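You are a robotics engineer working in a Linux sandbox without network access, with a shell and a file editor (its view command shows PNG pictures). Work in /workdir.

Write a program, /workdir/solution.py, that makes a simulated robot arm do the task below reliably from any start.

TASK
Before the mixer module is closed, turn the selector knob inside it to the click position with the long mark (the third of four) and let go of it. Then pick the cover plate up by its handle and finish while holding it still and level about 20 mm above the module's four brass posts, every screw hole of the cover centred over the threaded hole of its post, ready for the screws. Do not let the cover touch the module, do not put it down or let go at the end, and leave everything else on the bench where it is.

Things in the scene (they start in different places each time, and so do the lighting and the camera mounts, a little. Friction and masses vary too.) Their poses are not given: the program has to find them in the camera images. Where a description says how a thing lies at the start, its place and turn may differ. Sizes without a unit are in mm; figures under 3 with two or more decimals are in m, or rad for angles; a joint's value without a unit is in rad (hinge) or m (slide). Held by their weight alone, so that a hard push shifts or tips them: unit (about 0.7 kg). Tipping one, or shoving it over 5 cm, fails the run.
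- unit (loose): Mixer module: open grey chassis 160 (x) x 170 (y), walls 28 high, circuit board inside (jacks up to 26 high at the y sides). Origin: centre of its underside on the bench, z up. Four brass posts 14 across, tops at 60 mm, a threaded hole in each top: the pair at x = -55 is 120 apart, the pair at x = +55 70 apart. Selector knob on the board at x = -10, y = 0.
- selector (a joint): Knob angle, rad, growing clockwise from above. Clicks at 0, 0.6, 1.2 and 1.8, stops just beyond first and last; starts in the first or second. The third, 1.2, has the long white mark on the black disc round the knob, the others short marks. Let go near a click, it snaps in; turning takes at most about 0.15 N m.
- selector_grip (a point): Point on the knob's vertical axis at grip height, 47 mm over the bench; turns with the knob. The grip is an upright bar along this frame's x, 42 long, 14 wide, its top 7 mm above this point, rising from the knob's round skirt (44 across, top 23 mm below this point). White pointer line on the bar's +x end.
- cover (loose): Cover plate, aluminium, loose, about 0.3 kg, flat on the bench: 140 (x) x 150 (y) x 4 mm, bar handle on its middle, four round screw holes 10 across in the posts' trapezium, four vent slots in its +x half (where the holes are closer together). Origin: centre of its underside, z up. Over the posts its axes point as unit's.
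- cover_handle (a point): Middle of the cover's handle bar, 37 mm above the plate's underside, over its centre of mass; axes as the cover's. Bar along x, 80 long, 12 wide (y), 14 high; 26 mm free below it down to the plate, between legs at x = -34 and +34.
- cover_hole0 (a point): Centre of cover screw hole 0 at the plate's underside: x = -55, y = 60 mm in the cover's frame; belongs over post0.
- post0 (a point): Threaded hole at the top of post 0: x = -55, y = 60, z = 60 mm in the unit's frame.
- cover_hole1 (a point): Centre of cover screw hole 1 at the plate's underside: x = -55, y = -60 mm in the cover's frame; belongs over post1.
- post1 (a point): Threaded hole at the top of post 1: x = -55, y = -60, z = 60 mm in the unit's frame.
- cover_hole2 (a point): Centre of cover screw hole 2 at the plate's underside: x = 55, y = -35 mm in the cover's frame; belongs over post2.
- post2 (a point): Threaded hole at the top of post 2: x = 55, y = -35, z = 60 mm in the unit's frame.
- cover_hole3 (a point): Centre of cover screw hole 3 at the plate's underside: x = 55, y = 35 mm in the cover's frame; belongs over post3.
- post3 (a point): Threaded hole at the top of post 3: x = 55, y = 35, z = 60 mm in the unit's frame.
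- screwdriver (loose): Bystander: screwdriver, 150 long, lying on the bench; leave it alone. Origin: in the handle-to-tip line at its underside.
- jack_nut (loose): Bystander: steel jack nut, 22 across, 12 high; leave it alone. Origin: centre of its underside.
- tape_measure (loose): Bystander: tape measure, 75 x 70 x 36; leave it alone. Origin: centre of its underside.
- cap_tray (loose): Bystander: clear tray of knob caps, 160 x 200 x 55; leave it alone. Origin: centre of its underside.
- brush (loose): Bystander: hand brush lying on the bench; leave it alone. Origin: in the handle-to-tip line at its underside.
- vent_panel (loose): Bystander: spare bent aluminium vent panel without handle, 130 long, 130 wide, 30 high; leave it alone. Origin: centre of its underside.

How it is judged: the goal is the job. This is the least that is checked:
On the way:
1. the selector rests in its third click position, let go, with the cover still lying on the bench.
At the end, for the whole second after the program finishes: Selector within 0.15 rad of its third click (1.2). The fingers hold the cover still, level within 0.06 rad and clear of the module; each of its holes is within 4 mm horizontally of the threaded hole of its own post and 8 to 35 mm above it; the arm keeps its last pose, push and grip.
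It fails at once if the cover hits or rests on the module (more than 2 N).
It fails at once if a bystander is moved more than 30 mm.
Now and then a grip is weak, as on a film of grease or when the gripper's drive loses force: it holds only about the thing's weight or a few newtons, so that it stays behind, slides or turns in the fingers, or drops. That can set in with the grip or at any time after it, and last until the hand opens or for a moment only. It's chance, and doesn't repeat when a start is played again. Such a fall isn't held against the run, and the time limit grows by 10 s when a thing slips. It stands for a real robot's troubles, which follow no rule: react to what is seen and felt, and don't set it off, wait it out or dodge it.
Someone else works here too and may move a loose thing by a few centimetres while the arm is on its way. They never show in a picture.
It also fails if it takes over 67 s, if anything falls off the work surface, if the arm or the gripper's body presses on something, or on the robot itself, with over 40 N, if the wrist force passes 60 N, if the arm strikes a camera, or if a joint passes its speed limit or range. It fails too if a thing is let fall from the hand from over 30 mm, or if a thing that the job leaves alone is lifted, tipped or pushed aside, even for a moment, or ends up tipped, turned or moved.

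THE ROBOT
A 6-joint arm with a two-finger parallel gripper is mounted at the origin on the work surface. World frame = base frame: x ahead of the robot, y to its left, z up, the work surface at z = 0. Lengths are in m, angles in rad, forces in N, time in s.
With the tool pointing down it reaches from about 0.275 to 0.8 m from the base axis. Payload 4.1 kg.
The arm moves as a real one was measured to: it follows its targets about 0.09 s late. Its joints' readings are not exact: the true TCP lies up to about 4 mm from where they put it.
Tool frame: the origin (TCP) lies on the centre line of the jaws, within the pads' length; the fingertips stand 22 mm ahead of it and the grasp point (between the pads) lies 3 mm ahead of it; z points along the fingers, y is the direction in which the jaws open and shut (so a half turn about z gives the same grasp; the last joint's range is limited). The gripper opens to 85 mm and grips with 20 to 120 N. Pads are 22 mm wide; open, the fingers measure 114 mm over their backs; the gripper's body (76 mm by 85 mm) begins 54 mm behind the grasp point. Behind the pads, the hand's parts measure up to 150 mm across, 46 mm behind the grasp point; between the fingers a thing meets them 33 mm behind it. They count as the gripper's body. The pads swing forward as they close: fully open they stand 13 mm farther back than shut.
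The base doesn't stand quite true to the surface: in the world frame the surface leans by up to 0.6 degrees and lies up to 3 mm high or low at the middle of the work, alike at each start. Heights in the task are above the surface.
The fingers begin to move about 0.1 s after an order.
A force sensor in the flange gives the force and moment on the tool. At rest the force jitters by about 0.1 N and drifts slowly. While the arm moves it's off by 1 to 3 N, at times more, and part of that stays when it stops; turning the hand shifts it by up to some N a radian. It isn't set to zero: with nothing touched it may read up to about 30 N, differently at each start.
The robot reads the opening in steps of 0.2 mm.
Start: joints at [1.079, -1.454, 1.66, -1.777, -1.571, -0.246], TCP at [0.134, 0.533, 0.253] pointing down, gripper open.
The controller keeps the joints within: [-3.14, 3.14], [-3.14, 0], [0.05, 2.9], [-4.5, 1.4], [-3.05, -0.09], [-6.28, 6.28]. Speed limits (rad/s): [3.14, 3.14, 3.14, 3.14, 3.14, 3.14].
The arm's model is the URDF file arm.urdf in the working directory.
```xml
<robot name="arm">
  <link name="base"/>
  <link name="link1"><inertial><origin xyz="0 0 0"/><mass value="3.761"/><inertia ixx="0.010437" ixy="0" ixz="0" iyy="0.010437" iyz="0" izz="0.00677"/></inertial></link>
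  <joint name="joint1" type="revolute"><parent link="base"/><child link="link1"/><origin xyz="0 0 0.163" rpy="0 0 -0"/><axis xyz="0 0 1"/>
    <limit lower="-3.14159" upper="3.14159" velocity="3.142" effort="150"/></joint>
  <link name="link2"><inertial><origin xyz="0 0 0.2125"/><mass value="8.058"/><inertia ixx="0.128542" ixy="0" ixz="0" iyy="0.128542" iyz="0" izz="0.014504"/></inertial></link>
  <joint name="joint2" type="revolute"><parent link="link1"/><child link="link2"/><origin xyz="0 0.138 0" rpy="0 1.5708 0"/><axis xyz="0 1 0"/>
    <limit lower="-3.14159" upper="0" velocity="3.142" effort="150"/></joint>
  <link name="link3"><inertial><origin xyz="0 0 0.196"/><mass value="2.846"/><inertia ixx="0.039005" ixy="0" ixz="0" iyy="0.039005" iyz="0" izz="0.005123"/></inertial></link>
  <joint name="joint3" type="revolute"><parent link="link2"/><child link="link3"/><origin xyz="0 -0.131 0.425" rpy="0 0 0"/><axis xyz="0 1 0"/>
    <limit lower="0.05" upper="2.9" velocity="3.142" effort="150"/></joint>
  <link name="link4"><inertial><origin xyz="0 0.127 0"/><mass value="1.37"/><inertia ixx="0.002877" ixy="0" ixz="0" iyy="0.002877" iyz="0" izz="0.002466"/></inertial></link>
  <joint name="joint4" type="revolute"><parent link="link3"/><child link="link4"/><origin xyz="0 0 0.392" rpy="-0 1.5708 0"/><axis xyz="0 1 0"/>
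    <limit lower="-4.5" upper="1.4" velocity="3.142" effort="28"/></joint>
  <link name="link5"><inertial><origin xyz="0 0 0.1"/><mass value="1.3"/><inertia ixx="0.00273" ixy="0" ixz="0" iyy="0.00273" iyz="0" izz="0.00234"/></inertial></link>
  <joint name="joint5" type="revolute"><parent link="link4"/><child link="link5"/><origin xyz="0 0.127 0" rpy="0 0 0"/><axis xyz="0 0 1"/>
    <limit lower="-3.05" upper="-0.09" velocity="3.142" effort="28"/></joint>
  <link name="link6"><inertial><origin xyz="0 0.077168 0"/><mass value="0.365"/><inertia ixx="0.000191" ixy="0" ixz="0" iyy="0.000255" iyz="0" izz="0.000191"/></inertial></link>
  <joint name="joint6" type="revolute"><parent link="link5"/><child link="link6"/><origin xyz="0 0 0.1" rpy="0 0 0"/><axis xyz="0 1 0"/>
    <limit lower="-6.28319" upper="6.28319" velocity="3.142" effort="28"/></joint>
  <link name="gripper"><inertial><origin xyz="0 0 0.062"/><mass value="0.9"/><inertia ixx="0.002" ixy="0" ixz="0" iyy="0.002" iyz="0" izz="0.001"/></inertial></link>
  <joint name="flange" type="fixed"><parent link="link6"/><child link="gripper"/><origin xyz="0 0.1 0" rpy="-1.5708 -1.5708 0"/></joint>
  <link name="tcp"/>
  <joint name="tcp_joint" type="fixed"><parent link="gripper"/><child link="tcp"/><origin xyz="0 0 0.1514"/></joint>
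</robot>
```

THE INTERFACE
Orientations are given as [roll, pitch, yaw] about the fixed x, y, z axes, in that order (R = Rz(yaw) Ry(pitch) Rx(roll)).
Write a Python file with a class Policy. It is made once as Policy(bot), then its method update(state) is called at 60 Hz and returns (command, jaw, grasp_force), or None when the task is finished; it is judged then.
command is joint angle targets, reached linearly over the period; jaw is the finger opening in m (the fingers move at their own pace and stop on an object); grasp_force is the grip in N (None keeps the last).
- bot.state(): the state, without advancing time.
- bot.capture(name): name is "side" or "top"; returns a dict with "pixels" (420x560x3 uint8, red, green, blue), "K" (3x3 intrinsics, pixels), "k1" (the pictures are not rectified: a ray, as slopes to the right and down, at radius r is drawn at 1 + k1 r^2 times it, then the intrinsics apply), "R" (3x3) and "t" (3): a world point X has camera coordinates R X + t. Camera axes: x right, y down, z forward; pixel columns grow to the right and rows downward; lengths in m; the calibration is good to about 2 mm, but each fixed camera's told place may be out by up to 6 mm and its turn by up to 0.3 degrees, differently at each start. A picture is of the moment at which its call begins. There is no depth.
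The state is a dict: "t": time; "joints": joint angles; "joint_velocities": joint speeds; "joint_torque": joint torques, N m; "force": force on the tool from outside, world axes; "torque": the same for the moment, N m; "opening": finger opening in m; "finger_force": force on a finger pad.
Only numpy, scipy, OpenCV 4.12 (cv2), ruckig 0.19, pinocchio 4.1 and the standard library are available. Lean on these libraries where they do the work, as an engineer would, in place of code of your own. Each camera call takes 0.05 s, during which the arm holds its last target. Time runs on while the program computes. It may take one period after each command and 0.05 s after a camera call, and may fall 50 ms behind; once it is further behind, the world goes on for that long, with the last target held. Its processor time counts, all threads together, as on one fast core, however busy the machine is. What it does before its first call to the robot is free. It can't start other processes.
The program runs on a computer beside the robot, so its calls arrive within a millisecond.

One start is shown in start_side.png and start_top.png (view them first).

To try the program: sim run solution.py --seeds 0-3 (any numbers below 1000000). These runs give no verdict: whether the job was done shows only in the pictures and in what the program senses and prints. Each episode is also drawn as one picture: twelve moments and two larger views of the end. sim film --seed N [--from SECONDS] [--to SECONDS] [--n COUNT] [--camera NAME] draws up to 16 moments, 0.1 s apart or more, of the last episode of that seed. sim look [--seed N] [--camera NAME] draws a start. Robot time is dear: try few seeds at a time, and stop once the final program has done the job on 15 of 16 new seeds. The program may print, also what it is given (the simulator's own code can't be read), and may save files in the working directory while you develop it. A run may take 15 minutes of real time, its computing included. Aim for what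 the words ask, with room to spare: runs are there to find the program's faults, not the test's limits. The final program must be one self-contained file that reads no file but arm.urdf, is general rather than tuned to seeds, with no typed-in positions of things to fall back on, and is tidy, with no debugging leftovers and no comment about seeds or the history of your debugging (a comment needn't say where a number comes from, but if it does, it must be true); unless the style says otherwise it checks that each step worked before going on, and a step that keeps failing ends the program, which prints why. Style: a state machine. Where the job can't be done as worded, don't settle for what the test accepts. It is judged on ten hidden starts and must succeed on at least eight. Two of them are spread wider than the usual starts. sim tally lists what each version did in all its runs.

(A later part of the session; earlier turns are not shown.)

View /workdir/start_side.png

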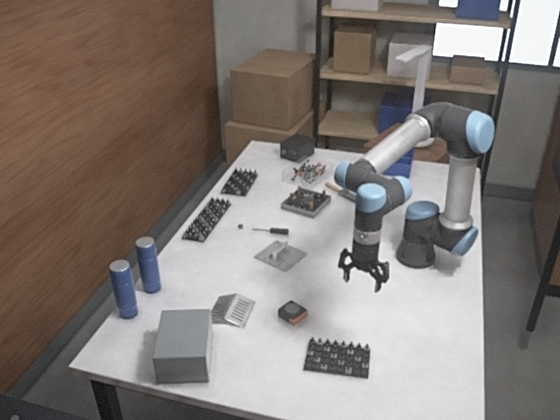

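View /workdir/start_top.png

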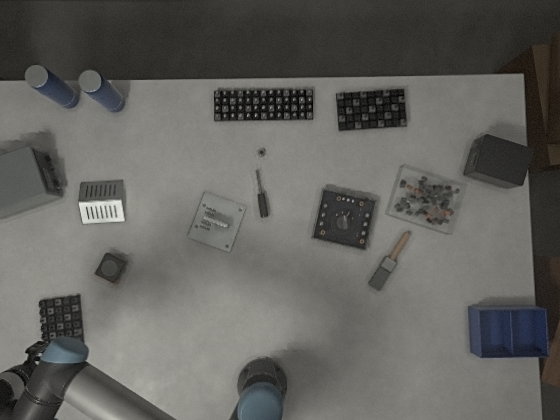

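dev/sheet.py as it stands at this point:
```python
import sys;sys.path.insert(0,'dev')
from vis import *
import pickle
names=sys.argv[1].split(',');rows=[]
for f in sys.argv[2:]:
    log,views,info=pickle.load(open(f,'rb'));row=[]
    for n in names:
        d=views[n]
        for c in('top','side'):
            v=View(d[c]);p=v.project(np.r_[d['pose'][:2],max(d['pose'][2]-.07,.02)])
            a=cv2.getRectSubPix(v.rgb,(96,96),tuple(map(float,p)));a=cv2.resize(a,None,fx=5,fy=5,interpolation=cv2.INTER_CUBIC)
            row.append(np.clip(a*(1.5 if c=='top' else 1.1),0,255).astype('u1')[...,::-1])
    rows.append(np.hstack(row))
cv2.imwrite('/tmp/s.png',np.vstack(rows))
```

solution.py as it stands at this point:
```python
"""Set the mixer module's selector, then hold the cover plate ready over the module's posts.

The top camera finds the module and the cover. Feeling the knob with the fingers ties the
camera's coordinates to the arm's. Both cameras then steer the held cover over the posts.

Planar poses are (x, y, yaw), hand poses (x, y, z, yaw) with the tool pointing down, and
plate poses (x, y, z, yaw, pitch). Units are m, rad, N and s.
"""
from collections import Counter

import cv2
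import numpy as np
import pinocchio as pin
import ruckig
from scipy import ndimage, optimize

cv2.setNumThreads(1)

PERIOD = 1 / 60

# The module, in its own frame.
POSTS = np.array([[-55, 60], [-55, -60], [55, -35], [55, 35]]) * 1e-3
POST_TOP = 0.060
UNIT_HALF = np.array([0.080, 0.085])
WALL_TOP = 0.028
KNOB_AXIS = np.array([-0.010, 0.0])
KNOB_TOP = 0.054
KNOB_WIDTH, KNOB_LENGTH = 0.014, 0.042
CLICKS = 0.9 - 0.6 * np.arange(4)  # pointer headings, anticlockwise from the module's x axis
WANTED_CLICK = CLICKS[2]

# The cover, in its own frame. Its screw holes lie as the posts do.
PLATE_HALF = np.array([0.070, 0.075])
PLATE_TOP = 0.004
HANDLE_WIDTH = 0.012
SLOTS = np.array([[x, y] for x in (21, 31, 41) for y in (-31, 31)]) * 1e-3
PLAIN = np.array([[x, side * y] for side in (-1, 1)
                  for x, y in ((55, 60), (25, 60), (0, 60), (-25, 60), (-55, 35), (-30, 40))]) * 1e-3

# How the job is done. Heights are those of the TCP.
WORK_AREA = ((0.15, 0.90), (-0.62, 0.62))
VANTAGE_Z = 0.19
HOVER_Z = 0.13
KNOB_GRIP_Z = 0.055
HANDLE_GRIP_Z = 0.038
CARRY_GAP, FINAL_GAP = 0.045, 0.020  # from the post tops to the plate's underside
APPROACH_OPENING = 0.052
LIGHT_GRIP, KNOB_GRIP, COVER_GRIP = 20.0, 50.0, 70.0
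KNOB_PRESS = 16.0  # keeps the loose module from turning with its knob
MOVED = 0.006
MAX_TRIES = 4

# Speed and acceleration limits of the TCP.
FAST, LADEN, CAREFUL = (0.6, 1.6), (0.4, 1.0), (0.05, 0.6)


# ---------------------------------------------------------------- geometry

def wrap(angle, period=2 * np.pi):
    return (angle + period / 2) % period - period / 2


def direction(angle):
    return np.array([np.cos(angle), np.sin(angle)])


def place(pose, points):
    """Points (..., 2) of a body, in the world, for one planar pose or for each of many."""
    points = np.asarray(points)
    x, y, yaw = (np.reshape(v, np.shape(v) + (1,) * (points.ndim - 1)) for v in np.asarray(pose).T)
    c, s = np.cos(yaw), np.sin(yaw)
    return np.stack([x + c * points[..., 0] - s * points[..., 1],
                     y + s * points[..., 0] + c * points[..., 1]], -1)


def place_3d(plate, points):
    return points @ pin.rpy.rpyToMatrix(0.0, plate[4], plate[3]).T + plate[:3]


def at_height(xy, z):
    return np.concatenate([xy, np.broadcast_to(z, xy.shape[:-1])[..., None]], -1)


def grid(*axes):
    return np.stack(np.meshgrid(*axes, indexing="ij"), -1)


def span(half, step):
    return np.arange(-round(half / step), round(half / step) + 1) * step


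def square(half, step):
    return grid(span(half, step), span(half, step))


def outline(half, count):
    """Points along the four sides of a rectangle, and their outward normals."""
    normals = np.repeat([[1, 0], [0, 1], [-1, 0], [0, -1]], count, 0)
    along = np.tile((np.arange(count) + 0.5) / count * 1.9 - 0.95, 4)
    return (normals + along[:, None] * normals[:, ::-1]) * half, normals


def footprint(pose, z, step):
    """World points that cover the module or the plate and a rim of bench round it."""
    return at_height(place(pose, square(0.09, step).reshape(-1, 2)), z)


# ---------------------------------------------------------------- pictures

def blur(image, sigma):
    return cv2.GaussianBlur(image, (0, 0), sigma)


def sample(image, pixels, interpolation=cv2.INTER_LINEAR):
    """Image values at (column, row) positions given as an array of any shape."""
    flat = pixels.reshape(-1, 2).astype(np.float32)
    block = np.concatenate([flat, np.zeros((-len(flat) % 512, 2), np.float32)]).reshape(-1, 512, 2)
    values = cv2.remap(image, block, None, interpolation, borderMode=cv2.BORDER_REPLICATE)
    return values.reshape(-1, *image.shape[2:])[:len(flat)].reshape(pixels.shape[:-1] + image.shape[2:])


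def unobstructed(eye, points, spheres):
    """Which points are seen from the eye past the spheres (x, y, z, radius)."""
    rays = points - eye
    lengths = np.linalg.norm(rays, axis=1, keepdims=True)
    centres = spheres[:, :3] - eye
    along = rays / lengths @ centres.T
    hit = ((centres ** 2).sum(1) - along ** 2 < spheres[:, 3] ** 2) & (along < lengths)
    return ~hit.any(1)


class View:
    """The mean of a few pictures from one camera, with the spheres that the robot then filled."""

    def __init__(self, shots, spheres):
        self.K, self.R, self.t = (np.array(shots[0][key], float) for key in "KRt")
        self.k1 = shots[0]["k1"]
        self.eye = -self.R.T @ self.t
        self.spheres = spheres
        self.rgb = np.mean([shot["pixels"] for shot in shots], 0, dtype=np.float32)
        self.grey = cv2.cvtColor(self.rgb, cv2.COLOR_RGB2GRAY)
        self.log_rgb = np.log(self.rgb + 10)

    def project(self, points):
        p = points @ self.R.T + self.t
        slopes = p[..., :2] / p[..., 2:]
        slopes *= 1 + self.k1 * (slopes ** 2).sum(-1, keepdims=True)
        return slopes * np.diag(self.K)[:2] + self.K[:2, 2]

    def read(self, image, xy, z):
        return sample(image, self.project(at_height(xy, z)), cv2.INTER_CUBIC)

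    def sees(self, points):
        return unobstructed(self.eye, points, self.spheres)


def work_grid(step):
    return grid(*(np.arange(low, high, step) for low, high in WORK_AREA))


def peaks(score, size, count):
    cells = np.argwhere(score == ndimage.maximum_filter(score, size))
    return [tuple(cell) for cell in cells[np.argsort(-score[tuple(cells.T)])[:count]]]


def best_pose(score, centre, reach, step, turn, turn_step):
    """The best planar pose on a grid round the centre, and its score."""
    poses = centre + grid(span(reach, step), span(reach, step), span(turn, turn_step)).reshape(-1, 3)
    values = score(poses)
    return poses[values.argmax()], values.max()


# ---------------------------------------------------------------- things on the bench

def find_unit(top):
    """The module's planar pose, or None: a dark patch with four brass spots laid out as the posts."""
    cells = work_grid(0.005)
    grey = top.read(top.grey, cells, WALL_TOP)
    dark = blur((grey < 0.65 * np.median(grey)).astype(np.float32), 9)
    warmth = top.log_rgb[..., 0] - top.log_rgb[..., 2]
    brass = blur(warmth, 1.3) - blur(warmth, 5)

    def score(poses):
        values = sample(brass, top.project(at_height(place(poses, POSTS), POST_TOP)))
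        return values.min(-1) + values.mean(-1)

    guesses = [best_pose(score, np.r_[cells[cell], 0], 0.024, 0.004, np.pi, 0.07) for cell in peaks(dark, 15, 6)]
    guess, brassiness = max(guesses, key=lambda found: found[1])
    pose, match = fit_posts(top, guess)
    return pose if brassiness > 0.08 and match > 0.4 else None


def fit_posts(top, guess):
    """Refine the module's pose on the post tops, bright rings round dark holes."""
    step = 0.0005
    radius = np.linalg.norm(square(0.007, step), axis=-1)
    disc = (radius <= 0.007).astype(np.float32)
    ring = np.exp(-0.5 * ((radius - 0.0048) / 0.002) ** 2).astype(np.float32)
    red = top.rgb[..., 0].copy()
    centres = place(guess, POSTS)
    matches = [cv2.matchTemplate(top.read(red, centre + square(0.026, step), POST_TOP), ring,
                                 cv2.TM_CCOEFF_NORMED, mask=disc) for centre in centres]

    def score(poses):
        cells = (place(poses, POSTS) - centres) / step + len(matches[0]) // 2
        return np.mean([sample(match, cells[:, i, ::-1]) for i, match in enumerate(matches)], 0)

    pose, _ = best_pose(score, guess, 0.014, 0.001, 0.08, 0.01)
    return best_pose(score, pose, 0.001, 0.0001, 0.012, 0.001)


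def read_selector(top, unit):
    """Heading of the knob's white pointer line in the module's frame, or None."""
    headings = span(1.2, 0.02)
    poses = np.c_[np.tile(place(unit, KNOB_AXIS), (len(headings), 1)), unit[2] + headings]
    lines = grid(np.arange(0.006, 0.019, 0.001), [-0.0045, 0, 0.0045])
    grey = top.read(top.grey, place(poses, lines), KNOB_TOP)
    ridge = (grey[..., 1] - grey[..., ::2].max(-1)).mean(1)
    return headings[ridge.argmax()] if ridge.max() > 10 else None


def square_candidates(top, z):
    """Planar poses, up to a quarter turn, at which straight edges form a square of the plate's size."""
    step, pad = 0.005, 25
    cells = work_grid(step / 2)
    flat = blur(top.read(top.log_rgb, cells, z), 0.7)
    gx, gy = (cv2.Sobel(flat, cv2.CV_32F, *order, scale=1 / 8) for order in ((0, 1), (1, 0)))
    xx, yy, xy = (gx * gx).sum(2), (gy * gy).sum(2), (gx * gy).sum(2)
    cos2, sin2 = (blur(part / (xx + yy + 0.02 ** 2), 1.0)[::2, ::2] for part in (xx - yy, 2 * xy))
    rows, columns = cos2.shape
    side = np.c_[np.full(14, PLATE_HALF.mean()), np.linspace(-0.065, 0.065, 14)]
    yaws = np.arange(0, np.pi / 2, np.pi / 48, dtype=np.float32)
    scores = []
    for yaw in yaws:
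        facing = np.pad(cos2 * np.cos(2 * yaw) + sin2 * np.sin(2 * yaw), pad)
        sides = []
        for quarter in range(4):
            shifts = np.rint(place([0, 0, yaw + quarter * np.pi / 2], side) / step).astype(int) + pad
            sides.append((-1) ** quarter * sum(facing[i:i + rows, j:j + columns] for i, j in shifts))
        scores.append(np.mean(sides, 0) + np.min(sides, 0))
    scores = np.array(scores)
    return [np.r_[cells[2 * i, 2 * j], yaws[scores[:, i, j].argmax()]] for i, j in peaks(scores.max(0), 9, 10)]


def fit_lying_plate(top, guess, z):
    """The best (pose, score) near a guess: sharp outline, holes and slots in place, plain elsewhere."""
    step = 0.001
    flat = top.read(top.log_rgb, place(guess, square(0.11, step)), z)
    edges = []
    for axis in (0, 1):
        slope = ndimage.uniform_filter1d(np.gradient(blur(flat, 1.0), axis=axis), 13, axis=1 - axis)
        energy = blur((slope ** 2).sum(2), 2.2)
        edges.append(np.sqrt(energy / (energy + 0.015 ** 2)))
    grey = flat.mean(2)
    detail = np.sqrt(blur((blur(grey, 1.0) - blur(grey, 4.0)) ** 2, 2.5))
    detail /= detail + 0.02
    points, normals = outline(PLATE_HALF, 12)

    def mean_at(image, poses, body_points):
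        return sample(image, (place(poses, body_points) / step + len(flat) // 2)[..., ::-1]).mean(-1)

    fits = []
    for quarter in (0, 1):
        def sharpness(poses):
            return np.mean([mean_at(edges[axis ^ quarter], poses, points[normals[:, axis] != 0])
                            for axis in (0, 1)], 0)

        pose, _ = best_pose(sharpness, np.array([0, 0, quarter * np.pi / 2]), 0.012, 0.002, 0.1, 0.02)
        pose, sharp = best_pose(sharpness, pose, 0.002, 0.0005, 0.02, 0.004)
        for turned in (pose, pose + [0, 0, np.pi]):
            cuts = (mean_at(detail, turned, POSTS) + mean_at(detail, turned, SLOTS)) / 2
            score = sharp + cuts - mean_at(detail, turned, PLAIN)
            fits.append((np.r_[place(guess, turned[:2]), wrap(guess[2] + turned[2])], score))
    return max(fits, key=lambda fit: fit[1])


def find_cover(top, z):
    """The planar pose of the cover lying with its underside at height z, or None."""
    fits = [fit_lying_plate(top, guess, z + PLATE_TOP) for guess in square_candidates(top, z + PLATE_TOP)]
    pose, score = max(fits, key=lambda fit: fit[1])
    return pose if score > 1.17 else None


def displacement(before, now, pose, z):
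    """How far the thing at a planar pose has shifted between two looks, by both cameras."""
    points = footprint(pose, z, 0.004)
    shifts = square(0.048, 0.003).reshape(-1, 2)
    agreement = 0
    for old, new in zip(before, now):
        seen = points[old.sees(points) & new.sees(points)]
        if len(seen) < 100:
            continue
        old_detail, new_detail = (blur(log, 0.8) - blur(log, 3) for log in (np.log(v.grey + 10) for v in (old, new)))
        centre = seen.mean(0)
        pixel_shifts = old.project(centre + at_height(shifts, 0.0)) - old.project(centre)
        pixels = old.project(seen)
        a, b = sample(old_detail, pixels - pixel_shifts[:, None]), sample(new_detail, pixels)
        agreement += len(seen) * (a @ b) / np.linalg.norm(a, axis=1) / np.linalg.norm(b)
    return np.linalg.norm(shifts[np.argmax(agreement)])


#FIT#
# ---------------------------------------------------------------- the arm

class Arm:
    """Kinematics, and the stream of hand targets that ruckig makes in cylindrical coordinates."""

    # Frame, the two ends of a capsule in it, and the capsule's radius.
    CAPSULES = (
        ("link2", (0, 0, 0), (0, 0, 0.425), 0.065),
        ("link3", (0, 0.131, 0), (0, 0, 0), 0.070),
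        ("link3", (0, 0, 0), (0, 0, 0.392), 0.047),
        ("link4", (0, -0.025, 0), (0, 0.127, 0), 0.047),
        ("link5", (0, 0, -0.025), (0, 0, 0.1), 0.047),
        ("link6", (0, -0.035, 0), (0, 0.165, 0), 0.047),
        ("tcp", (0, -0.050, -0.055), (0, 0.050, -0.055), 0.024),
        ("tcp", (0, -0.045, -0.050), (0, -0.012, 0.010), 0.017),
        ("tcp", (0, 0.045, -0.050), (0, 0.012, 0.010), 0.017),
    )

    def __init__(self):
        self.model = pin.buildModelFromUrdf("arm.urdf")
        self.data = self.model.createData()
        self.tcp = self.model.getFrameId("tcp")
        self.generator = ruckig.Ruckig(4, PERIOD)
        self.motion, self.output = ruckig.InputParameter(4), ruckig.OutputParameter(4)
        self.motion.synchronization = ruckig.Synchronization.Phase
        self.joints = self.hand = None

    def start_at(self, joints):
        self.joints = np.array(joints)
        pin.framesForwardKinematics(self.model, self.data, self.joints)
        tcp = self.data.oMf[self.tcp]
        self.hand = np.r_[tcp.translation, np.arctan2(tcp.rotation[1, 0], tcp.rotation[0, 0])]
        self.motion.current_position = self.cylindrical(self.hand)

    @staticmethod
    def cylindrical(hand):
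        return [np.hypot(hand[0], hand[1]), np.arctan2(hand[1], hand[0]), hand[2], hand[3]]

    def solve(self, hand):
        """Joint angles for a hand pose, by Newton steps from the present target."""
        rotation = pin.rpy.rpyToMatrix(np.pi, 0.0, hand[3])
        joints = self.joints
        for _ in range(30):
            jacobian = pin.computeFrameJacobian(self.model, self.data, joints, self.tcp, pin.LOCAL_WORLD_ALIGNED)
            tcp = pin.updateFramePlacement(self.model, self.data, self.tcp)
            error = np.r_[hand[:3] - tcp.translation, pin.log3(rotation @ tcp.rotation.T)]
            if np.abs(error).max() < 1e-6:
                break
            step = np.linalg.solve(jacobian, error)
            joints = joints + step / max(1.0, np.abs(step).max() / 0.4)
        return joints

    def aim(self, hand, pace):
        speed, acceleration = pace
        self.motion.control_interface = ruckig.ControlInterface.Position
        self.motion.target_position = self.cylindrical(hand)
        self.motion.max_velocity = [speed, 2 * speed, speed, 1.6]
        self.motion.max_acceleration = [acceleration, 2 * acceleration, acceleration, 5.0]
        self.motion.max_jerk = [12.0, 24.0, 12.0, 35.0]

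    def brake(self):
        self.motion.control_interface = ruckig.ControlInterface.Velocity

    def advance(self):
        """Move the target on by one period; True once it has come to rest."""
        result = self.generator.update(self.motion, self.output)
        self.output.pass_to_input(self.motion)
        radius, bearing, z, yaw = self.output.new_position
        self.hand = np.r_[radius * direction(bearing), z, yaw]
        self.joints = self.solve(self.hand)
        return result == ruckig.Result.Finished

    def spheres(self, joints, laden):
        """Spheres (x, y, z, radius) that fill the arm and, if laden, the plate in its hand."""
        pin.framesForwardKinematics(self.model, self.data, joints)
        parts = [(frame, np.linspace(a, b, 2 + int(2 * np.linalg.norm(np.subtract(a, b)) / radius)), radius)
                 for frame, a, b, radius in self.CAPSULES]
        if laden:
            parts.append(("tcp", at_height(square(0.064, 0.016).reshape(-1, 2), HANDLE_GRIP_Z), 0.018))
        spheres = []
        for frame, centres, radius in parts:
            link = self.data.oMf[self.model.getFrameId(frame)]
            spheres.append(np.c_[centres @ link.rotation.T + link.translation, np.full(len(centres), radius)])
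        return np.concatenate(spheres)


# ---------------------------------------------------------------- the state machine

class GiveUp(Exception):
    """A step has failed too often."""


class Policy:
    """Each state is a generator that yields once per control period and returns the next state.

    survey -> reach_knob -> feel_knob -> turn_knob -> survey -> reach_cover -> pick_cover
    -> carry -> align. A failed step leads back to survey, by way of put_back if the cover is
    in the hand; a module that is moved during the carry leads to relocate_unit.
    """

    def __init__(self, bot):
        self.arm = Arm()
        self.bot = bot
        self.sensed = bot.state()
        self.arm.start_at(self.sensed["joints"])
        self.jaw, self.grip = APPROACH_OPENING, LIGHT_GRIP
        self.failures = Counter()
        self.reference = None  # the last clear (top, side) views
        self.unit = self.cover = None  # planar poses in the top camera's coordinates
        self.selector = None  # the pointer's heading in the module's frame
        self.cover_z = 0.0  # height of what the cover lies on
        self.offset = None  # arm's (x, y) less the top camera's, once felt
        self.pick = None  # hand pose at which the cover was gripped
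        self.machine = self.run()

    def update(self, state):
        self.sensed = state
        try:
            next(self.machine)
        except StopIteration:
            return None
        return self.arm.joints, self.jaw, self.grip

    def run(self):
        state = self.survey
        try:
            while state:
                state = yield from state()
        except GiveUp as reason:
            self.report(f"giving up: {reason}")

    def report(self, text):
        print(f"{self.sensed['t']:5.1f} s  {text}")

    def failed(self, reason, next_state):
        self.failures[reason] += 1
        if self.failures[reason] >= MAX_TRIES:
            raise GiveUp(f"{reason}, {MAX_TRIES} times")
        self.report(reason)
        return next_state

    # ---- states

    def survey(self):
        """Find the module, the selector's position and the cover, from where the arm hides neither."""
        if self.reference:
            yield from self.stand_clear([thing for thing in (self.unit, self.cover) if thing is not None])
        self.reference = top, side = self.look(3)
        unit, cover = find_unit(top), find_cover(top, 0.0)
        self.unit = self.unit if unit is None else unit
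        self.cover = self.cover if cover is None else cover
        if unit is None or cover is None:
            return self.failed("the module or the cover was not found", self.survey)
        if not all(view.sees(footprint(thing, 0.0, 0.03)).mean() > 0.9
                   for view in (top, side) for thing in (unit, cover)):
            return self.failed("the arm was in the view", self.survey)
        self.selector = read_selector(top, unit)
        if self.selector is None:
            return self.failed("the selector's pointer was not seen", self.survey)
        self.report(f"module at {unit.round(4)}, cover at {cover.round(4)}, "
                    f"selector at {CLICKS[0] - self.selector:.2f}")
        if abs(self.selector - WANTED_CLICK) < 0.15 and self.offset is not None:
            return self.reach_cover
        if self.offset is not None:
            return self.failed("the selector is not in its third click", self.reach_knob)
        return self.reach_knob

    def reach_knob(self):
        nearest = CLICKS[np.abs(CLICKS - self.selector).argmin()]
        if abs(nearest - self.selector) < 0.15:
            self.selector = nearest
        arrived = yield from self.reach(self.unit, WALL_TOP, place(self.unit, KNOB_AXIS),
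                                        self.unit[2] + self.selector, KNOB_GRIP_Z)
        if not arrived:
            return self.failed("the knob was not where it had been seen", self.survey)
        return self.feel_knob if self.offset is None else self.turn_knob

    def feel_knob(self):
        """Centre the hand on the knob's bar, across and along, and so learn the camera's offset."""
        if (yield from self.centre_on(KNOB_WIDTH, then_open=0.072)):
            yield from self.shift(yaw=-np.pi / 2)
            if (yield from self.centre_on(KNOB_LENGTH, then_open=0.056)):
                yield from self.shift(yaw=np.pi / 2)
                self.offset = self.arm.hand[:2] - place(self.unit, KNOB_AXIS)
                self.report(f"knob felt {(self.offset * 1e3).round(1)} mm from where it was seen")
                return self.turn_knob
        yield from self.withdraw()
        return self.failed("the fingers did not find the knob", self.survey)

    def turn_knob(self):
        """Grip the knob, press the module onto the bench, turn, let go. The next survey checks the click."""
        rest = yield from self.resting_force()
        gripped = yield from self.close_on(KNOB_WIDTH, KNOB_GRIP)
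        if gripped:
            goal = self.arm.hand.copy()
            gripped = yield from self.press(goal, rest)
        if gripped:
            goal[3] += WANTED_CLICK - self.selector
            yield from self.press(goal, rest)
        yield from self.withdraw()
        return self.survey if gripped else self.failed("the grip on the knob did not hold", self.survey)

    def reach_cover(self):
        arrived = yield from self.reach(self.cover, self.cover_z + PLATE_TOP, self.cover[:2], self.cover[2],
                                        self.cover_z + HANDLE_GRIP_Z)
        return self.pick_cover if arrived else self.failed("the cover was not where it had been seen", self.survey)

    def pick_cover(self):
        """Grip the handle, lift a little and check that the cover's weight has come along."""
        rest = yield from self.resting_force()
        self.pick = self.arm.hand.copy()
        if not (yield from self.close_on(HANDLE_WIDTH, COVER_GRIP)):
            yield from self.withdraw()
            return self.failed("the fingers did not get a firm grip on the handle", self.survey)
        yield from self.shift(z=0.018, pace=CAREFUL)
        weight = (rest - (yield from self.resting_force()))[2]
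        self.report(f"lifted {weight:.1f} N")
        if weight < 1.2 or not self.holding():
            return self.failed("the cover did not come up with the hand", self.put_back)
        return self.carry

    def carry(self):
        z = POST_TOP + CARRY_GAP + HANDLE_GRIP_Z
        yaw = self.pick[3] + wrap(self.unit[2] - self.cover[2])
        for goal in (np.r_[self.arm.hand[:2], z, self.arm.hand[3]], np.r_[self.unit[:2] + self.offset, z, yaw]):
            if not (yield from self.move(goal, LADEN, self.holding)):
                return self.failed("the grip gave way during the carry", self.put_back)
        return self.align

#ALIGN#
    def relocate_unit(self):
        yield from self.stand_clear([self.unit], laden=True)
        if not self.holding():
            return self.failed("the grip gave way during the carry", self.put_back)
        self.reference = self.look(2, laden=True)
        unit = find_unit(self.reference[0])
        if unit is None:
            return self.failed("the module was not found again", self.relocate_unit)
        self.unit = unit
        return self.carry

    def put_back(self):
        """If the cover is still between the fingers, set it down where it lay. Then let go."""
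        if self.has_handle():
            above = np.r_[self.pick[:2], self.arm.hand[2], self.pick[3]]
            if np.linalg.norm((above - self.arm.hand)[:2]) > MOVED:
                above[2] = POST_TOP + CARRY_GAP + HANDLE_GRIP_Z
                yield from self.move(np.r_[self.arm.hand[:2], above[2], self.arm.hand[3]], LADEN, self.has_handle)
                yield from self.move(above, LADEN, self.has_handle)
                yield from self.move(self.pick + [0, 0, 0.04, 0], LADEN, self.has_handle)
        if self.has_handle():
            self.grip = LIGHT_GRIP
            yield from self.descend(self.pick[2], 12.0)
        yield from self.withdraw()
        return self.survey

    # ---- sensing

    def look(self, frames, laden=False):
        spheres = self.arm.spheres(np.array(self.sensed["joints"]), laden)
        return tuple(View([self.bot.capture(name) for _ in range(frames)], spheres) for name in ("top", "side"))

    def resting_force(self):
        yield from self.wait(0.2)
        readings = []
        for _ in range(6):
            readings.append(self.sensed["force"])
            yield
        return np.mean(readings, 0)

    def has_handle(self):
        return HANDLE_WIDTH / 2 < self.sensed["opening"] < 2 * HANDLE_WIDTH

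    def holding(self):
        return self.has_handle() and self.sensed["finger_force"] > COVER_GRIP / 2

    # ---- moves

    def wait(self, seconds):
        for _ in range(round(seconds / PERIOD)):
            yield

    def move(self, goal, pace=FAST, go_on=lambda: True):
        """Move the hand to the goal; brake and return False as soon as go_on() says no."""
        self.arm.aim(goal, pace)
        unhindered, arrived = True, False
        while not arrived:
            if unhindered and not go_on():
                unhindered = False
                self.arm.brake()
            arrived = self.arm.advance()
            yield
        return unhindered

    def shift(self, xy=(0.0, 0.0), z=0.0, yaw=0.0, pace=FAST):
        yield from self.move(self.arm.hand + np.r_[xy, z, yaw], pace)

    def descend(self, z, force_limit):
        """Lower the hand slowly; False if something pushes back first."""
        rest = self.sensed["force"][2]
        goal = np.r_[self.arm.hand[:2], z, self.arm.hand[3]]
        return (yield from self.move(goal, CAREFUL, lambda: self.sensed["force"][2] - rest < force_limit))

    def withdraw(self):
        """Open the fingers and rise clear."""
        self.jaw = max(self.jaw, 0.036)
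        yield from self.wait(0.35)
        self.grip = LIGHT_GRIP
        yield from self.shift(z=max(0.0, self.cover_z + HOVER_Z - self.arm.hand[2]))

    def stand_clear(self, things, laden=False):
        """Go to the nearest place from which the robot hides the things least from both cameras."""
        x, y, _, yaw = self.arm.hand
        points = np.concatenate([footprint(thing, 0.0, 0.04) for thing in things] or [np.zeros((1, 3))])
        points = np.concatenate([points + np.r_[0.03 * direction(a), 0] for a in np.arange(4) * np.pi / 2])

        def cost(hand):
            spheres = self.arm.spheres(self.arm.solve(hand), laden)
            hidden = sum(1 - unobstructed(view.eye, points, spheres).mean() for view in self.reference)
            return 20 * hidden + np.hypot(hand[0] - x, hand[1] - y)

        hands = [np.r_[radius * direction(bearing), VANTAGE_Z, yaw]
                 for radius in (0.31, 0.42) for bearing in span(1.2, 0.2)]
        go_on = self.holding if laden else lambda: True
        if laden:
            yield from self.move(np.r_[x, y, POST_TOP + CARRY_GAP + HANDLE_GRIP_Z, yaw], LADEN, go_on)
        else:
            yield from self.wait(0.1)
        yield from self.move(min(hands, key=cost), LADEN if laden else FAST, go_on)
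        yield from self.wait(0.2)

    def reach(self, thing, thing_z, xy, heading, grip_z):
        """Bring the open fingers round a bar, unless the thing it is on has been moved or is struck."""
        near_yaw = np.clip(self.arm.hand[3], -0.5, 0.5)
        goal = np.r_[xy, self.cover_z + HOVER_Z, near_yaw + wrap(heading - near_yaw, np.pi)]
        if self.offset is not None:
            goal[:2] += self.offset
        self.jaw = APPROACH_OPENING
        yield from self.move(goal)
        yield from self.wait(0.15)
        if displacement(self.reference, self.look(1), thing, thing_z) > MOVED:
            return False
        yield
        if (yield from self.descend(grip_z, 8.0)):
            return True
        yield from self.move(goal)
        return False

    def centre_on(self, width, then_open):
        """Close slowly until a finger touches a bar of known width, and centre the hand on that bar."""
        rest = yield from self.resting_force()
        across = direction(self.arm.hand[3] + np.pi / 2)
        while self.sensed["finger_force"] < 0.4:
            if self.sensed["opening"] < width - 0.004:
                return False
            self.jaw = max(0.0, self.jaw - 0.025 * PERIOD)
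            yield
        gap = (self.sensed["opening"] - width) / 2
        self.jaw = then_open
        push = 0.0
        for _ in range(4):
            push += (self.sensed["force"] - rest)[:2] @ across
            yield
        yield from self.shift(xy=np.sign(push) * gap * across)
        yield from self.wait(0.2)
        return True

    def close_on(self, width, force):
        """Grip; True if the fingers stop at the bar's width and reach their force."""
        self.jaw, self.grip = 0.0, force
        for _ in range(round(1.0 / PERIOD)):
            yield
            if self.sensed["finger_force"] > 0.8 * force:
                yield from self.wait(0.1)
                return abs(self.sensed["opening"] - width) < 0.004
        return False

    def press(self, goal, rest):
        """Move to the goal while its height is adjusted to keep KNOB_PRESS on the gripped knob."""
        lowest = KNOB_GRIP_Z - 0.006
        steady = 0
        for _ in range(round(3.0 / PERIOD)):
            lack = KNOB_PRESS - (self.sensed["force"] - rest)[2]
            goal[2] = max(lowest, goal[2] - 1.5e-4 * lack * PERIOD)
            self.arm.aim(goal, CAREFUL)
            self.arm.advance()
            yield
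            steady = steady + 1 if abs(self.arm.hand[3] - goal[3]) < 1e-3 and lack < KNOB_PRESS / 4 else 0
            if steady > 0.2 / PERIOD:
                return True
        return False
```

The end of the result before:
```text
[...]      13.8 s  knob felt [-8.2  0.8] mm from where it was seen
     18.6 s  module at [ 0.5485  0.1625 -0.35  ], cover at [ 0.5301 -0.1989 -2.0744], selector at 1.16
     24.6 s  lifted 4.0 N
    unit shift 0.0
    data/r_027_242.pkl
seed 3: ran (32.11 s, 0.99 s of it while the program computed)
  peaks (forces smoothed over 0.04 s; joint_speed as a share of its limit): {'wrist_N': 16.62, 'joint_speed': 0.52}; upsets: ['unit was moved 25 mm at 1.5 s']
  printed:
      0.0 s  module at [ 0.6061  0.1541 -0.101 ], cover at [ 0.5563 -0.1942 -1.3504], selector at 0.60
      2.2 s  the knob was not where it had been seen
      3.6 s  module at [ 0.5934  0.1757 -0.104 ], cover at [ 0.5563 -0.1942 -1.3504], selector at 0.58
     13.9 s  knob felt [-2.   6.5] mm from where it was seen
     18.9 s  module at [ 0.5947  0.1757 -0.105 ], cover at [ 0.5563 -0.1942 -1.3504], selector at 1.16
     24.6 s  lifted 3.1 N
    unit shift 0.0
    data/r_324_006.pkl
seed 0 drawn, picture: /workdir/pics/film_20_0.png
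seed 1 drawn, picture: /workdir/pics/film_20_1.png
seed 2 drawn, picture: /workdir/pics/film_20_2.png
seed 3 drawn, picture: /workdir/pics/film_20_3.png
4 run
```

```bash
cd /workdir; cat > dev/fit.py <<'E'
def line_profiles(view, starts, ends, outward, steps):
    """Log brightness across short world lines, averaged along them, at steps of pixels.

    Also returns the lines' unit normals in the picture, which point the way of `outward`.
    """
    a, b = view.project(starts), view.project(ends)
    normals = (b - a)[:, ::-1] * [1, -1] / np.linalg.norm(b - a, axis=1, keepdims=True)
    normals *= np.sign(((view.project(starts + 0.01 * outward) - a) * normals).sum(1, keepdims=True))
    along = np.linspace(a, b, 7, axis=1)
    pixels = along[:, None] + steps[:, None, None] * normals[:, None, None]
    return sample(np.log(view.grey + 10), pixels, cv2.INTER_CUBIC).mean(2), normals


def register_side(side, unit):
    """Shift the side view's projection so that it agrees with the top camera about the module's rim."""
    points, normals = outline(UNIT_HALF - WALL_THICKNESS, 16)
    outward = at_height(place([0, 0, unit[2]], normals), 0.0)
    rim = at_height(place(unit, points), WALL_TOP)
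    far = ((side.eye - rim) * outward).sum(1) < 0
    rim[far] += WALL_THICKNESS * outward[far]
    along = 0.005 * np.cross(outward, [0, 0, 1])
    steps = span(9, 0.1)
    profiles, normals = line_profiles(side, rim - along, rim + along, outward, steps)
    rise = ndimage.gaussian_filter1d(profiles, 5, order=1)
    rise /= np.abs(rise).max(1, keepdims=True)
    shifts = square(6, 0.1).reshape(-1, 2)
    score = sum(np.interp(shifts @ normal, steps, row) for normal, row in zip(normals, rise))
    return shifts[score.argmax()]


def plate_lines(view, plate, with_cuts):
    """Short lines on the plate, in its frame: middles, normals, half lengths, and which are cuts."""
    points, normals = outline(PLATE_HALF, 8)
    lengths = np.full(len(points), 0.008)
    if with_cuts:
        slots = np.array([[x, y] for x in (0.024, 0.038) for y in (-0.031, -0.0155, 0.0155, 0.031)])
        points = np.r_[points, POSTS, POSTS, slots]
        normals = np.r_[normals, [[1, 0]] * 4, [[0, 1]] * 12]
        lengths = np.r_[lengths, [0.002] * 8, [0.005] * 8]
    points, normals = at_height(points, PLATE_TOP), at_height(normals, 0.0)
    cut = np.arange(len(points)) >= 32
    outward = place_3d(plate, normals) - plate[:3]
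    facing = ((view.eye - place_3d(plate, points)) * outward).sum(1) > 0
    points[facing | cut, 2] = PLATE_TOP / 2
    return points, normals, lengths, cut


def plate_evidence(view, empty, plate, with_cuts):
    points, normals, lengths, cut = plate_lines(view, plate, with_cuts)
    along = lengths[:, None] * np.cross(normals, [0, 0, 1])
    starts, ends = place_3d(plate, points - along), place_3d(plate, points + along)
    outward = place_3d(plate, normals) - plate[:3]
    (now, pixel_normals), (before, _) = (line_profiles(v, starts, ends, outward, PROFILE) for v in (view, empty))
    slope, old_slope = (4 * ndimage.gaussian_filter1d(p, 1.5, order=1) for p in (now, before))
    edge = np.abs(slope) - np.maximum(0, np.sign(slope) * old_slope)
    valley = 16 * ndimage.gaussian_filter1d(now, 3, order=2)
    strength = np.maximum(0, np.where(cut[:, None], valley, edge))
    strength = strength / (strength + np.where(cut, 0.25, 0.08)[:, None])
    strength[cut] *= 2
    seen = view.sees(starts + 0.003 * outward) & view.sees(ends + 0.003 * outward) & view.sees((starts + ends) / 2 - 0.004 * outward)
    pixels = view.project(place_3d(plate, points))
    jacobian = np.stack([((view.project(place_3d(plate + 1e-4 * d, points)) - pixels) * pixel_normals).sum(1) / 1e-4
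                         for d in np.eye(5)], 1)
    return strength[seen], jacobian[seen], pixels[seen], pixel_normals[seen]

PROFILE = span(9, 0.25)
WALL_THICKNESS = 0.002

def fit_held_plate(views, empty, expected, use=(0,1), spread=np.array([.006,.003,.01,.01,.08])):
    ev=[plate_evidence(v, e, expected, cuts) for v, e, cuts in zip(views, empty, (True, False))]
    ev=[ev[i] for i in use]
    strength=np.concatenate([e[0] for e in ev]);jac=np.concatenate([e[1] for e in ev])
    axes=np.eye(5);axes[:2,:2]=[direction(expected[3]),direction(expected[3]+np.pi/2)]
    def score(d):
        off=d@axes@jac.T
        return sum(np.interp(o,PROFILE,row,0,0) for o,row in zip(off.T,strength))-.5*((d/spread)**2).sum(1)
    d=grid(span(.012,.002),span(.004,.002),np.arange(-.024,.012,.002),[0],span(.21,.03)).reshape(-1,5)
    b=d[score(d).argmax()]
    for k in(1,.5,.25,.125):
        d=b+k*grid(*[span(2*s,s) for s in(.001,.001,.001,.006,.015)]).reshape(-1,5)
        sc=score(d);b=d[sc.argmax()]
    return expected+b@axes,b,sc.max()/len(strength),len(strength),ev
E
cat > dev/t2.py <<'E'
import sys,pickle,glob,time
exec(open('solution.py').read());exec(open('dev/fit.py').read())
np.set_printoptions(precision=1,suppress=True,linewidth=160)
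arm=Arm();rows=[]
def mk(d): return tuple(View(d[n],arm.spheres(d['q'],False)) for n in('top','side'))
def crop(v,c,marks,gain):
    Z=6;p=v.project(c).round();a=cv2.getRectSubPix(v.rgb,(80,80),tuple(map(float,p-.5)))
    a=np.clip(cv2.resize(a,None,fx=Z,fy=Z,interpolation=cv2.INTER_CUBIC)*gain,0,255).astype('u1')[...,::-1].copy()
    for m in marks: cv2.circle(a,tuple(int(x) for x in((m-p+40.5)*Z-.5).round()),1,(0,0,255),-1)
    return a
for f in sys.argv[1:]:
    log,V=pickle.load(open(f,'rb'));ref=mk([d for d in V if d['tag'] in('survey','relocate_unit')][-1]);A=[d for d in V if d['tag']=='align'];u=A[-1]['unit']
    sh=register_side(ref[1],u);ref[1].K[:2,2]+=sh;print(f,u*1e3,'side shift',sh)
    row=[crop(ref[1],np.r_[u[:2],.03],ref[1].project(np.r_[at_height(place(u,outline(UNIT_HALF,8)[0]),.028),at_height(place(u,POSTS),.06),at_height(place(u,POSTS),.04)]),1.3)]
    for k,d in enumerate(A):
        v=mk(d);v[1].K[:2,2]+=sh
        e=np.r_[d['pose'][:2]-d['offset'],d['pose'][2]-HANDLE_GRIP_Z,d['cover'][2]+d['pose'][3]-d['pick'][3],0]
        out=[]
        for use in((0,1),(0,),(1,)):
            t=time.time();p,b,s,n,ev=fit_held_plate(v,ref,e,use);out.append(f'{b*1e3} {s:.2f} {n}')
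            if use==(0,1):P=p
        print('  ',' | '.join(out),'%.2f'%(time.time()-t))
        if k==1:
            for i in(0,1): row.append(crop(v[i],np.r_[u[:2],.06],plate_evidence(v[i],ref[i],P,i==0)[2],1.3))
        if k==2: row.append(crop(v[0],np.r_[u[:2],.06],plate_evidence(v[0],ref[0],P,True)[2],1.3))
    rows.append(np.hstack(row))
cv2.imwrite('/tmp/s.png',np.vstack(rows))
E
python3 dev/t2.py data/r_*.pkl
```

View /tmp/s.png

```text
data/r_027_242.pkl [ 548.5  162.5 -350. ] side shift [-2.2  0.4]
   [ -3.1   0.4  -8.5   1.5 -26.2] 0.79 40 | [-3.  -0.1  0.1  0.  -3.8] 0.99 15 | [ -4.1   0.1  -8.6   0.8 -13.1] 0.68 25 0.03
   [ -2.3   0.5  -9.    0.  -18.8] 0.78 40 | [-2.1 -0.5 -1.4 -0.8  3.8] 1.00 15 | [ -2.5   0.2  -9.    0.  -15. ] 0.65 25 0.03
   [-1.9  0.  -7.9  1.5 26.2] 0.78 39 | [-1.8  0.4 -2.6  0.  -5.6] 0.93 14 | [ 0.2 -0.8 -6.7  0.  22.5] 0.70 25 0.03
data/r_097_659.pkl [ 603.4 -209.9  360. ] side shift [1.4 4.7]
   [  0.2   0.1   8.3   3.  -26.2] 0.58 43 | [ 0.6 -0.8 -0.9  0.8 11.2] 0.78 14 | [ 1.2 -0.9 10.9  2.3 43.1] 0.54 29 0.03
   [ 1.4 -0.2  3.  -0.8 56.2] 0.55 43 | [ 1.  -0.6 -0.7  2.3 13.1] 0.87 14 | [ 3.  -0.8 11.6 -2.3  1.9] 0.47 29 0.02
   [ 2.  -0.5 11.5  1.5 48.8] 0.58 41 | [ 1.5  0.  -0.1  0.  -1.9] 0.87 12 | [ 1.5  0.4 11.8  0.  60. ] 0.51 29 0.02
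data/r_324_006.pkl [ 594.7  175.7 -105. ] side shift [-3.7  2.9]
   [-0.9 -0.1  0.1  2.3 -5.6] 0.61 38 | [-0.8  0.   0.1  0.   1.9] 0.93 12 | [-10.3  -3.6  13.8   0.   -3.8] 0.57 26 0.02
   [ -2.8  -1.1   1.4   1.5 -41.2] 0.65 38 | [-0.6  0.1 -0.9  0.   1.9] 1.02 12 | [ -9.5  -2.   10.5  -1.5 -22.5] 0.54 26 0.02
   [  0.2  -1.  -10.   -0.8  37.5] 0.61 37 | [ 1.2  0.4 -1.7  0.  -3.8] 0.96 11 | [ 12.    2.3  11.6   0.8 -16.9] 0.51 26 0.02
data/r_362_680.pkl [520.6 307.7 167. ] side shift [3.  1.3]
   [ 4.   1.1 -7.9  0.8  0. ] 0.68 42 | [ 1.8 -0.4 -1.7  1.5 -1.9] 0.89 14 | [ 5.6  0.9 -8.1  0.8 -1.9] 0.61 28 0.02
   [ 4.6  1.1 -7.6  0.   0. ] 0.71 42 | [ 2.1 -0.9  0.5  0.8  0. ] 0.93 14 | [ 4.8  1.1 -7.7  0.8 -3.8] 0.61 28 0.03
   [  3.   -0.6  -8.9   3.  -16.9] 0.69 40 | [ 3.3  0.1 -2.9  0.  -1.9] 0.98 12 | [  3.3  -0.6  -8.9   2.3 -18.8] 0.56 28 0.02
```

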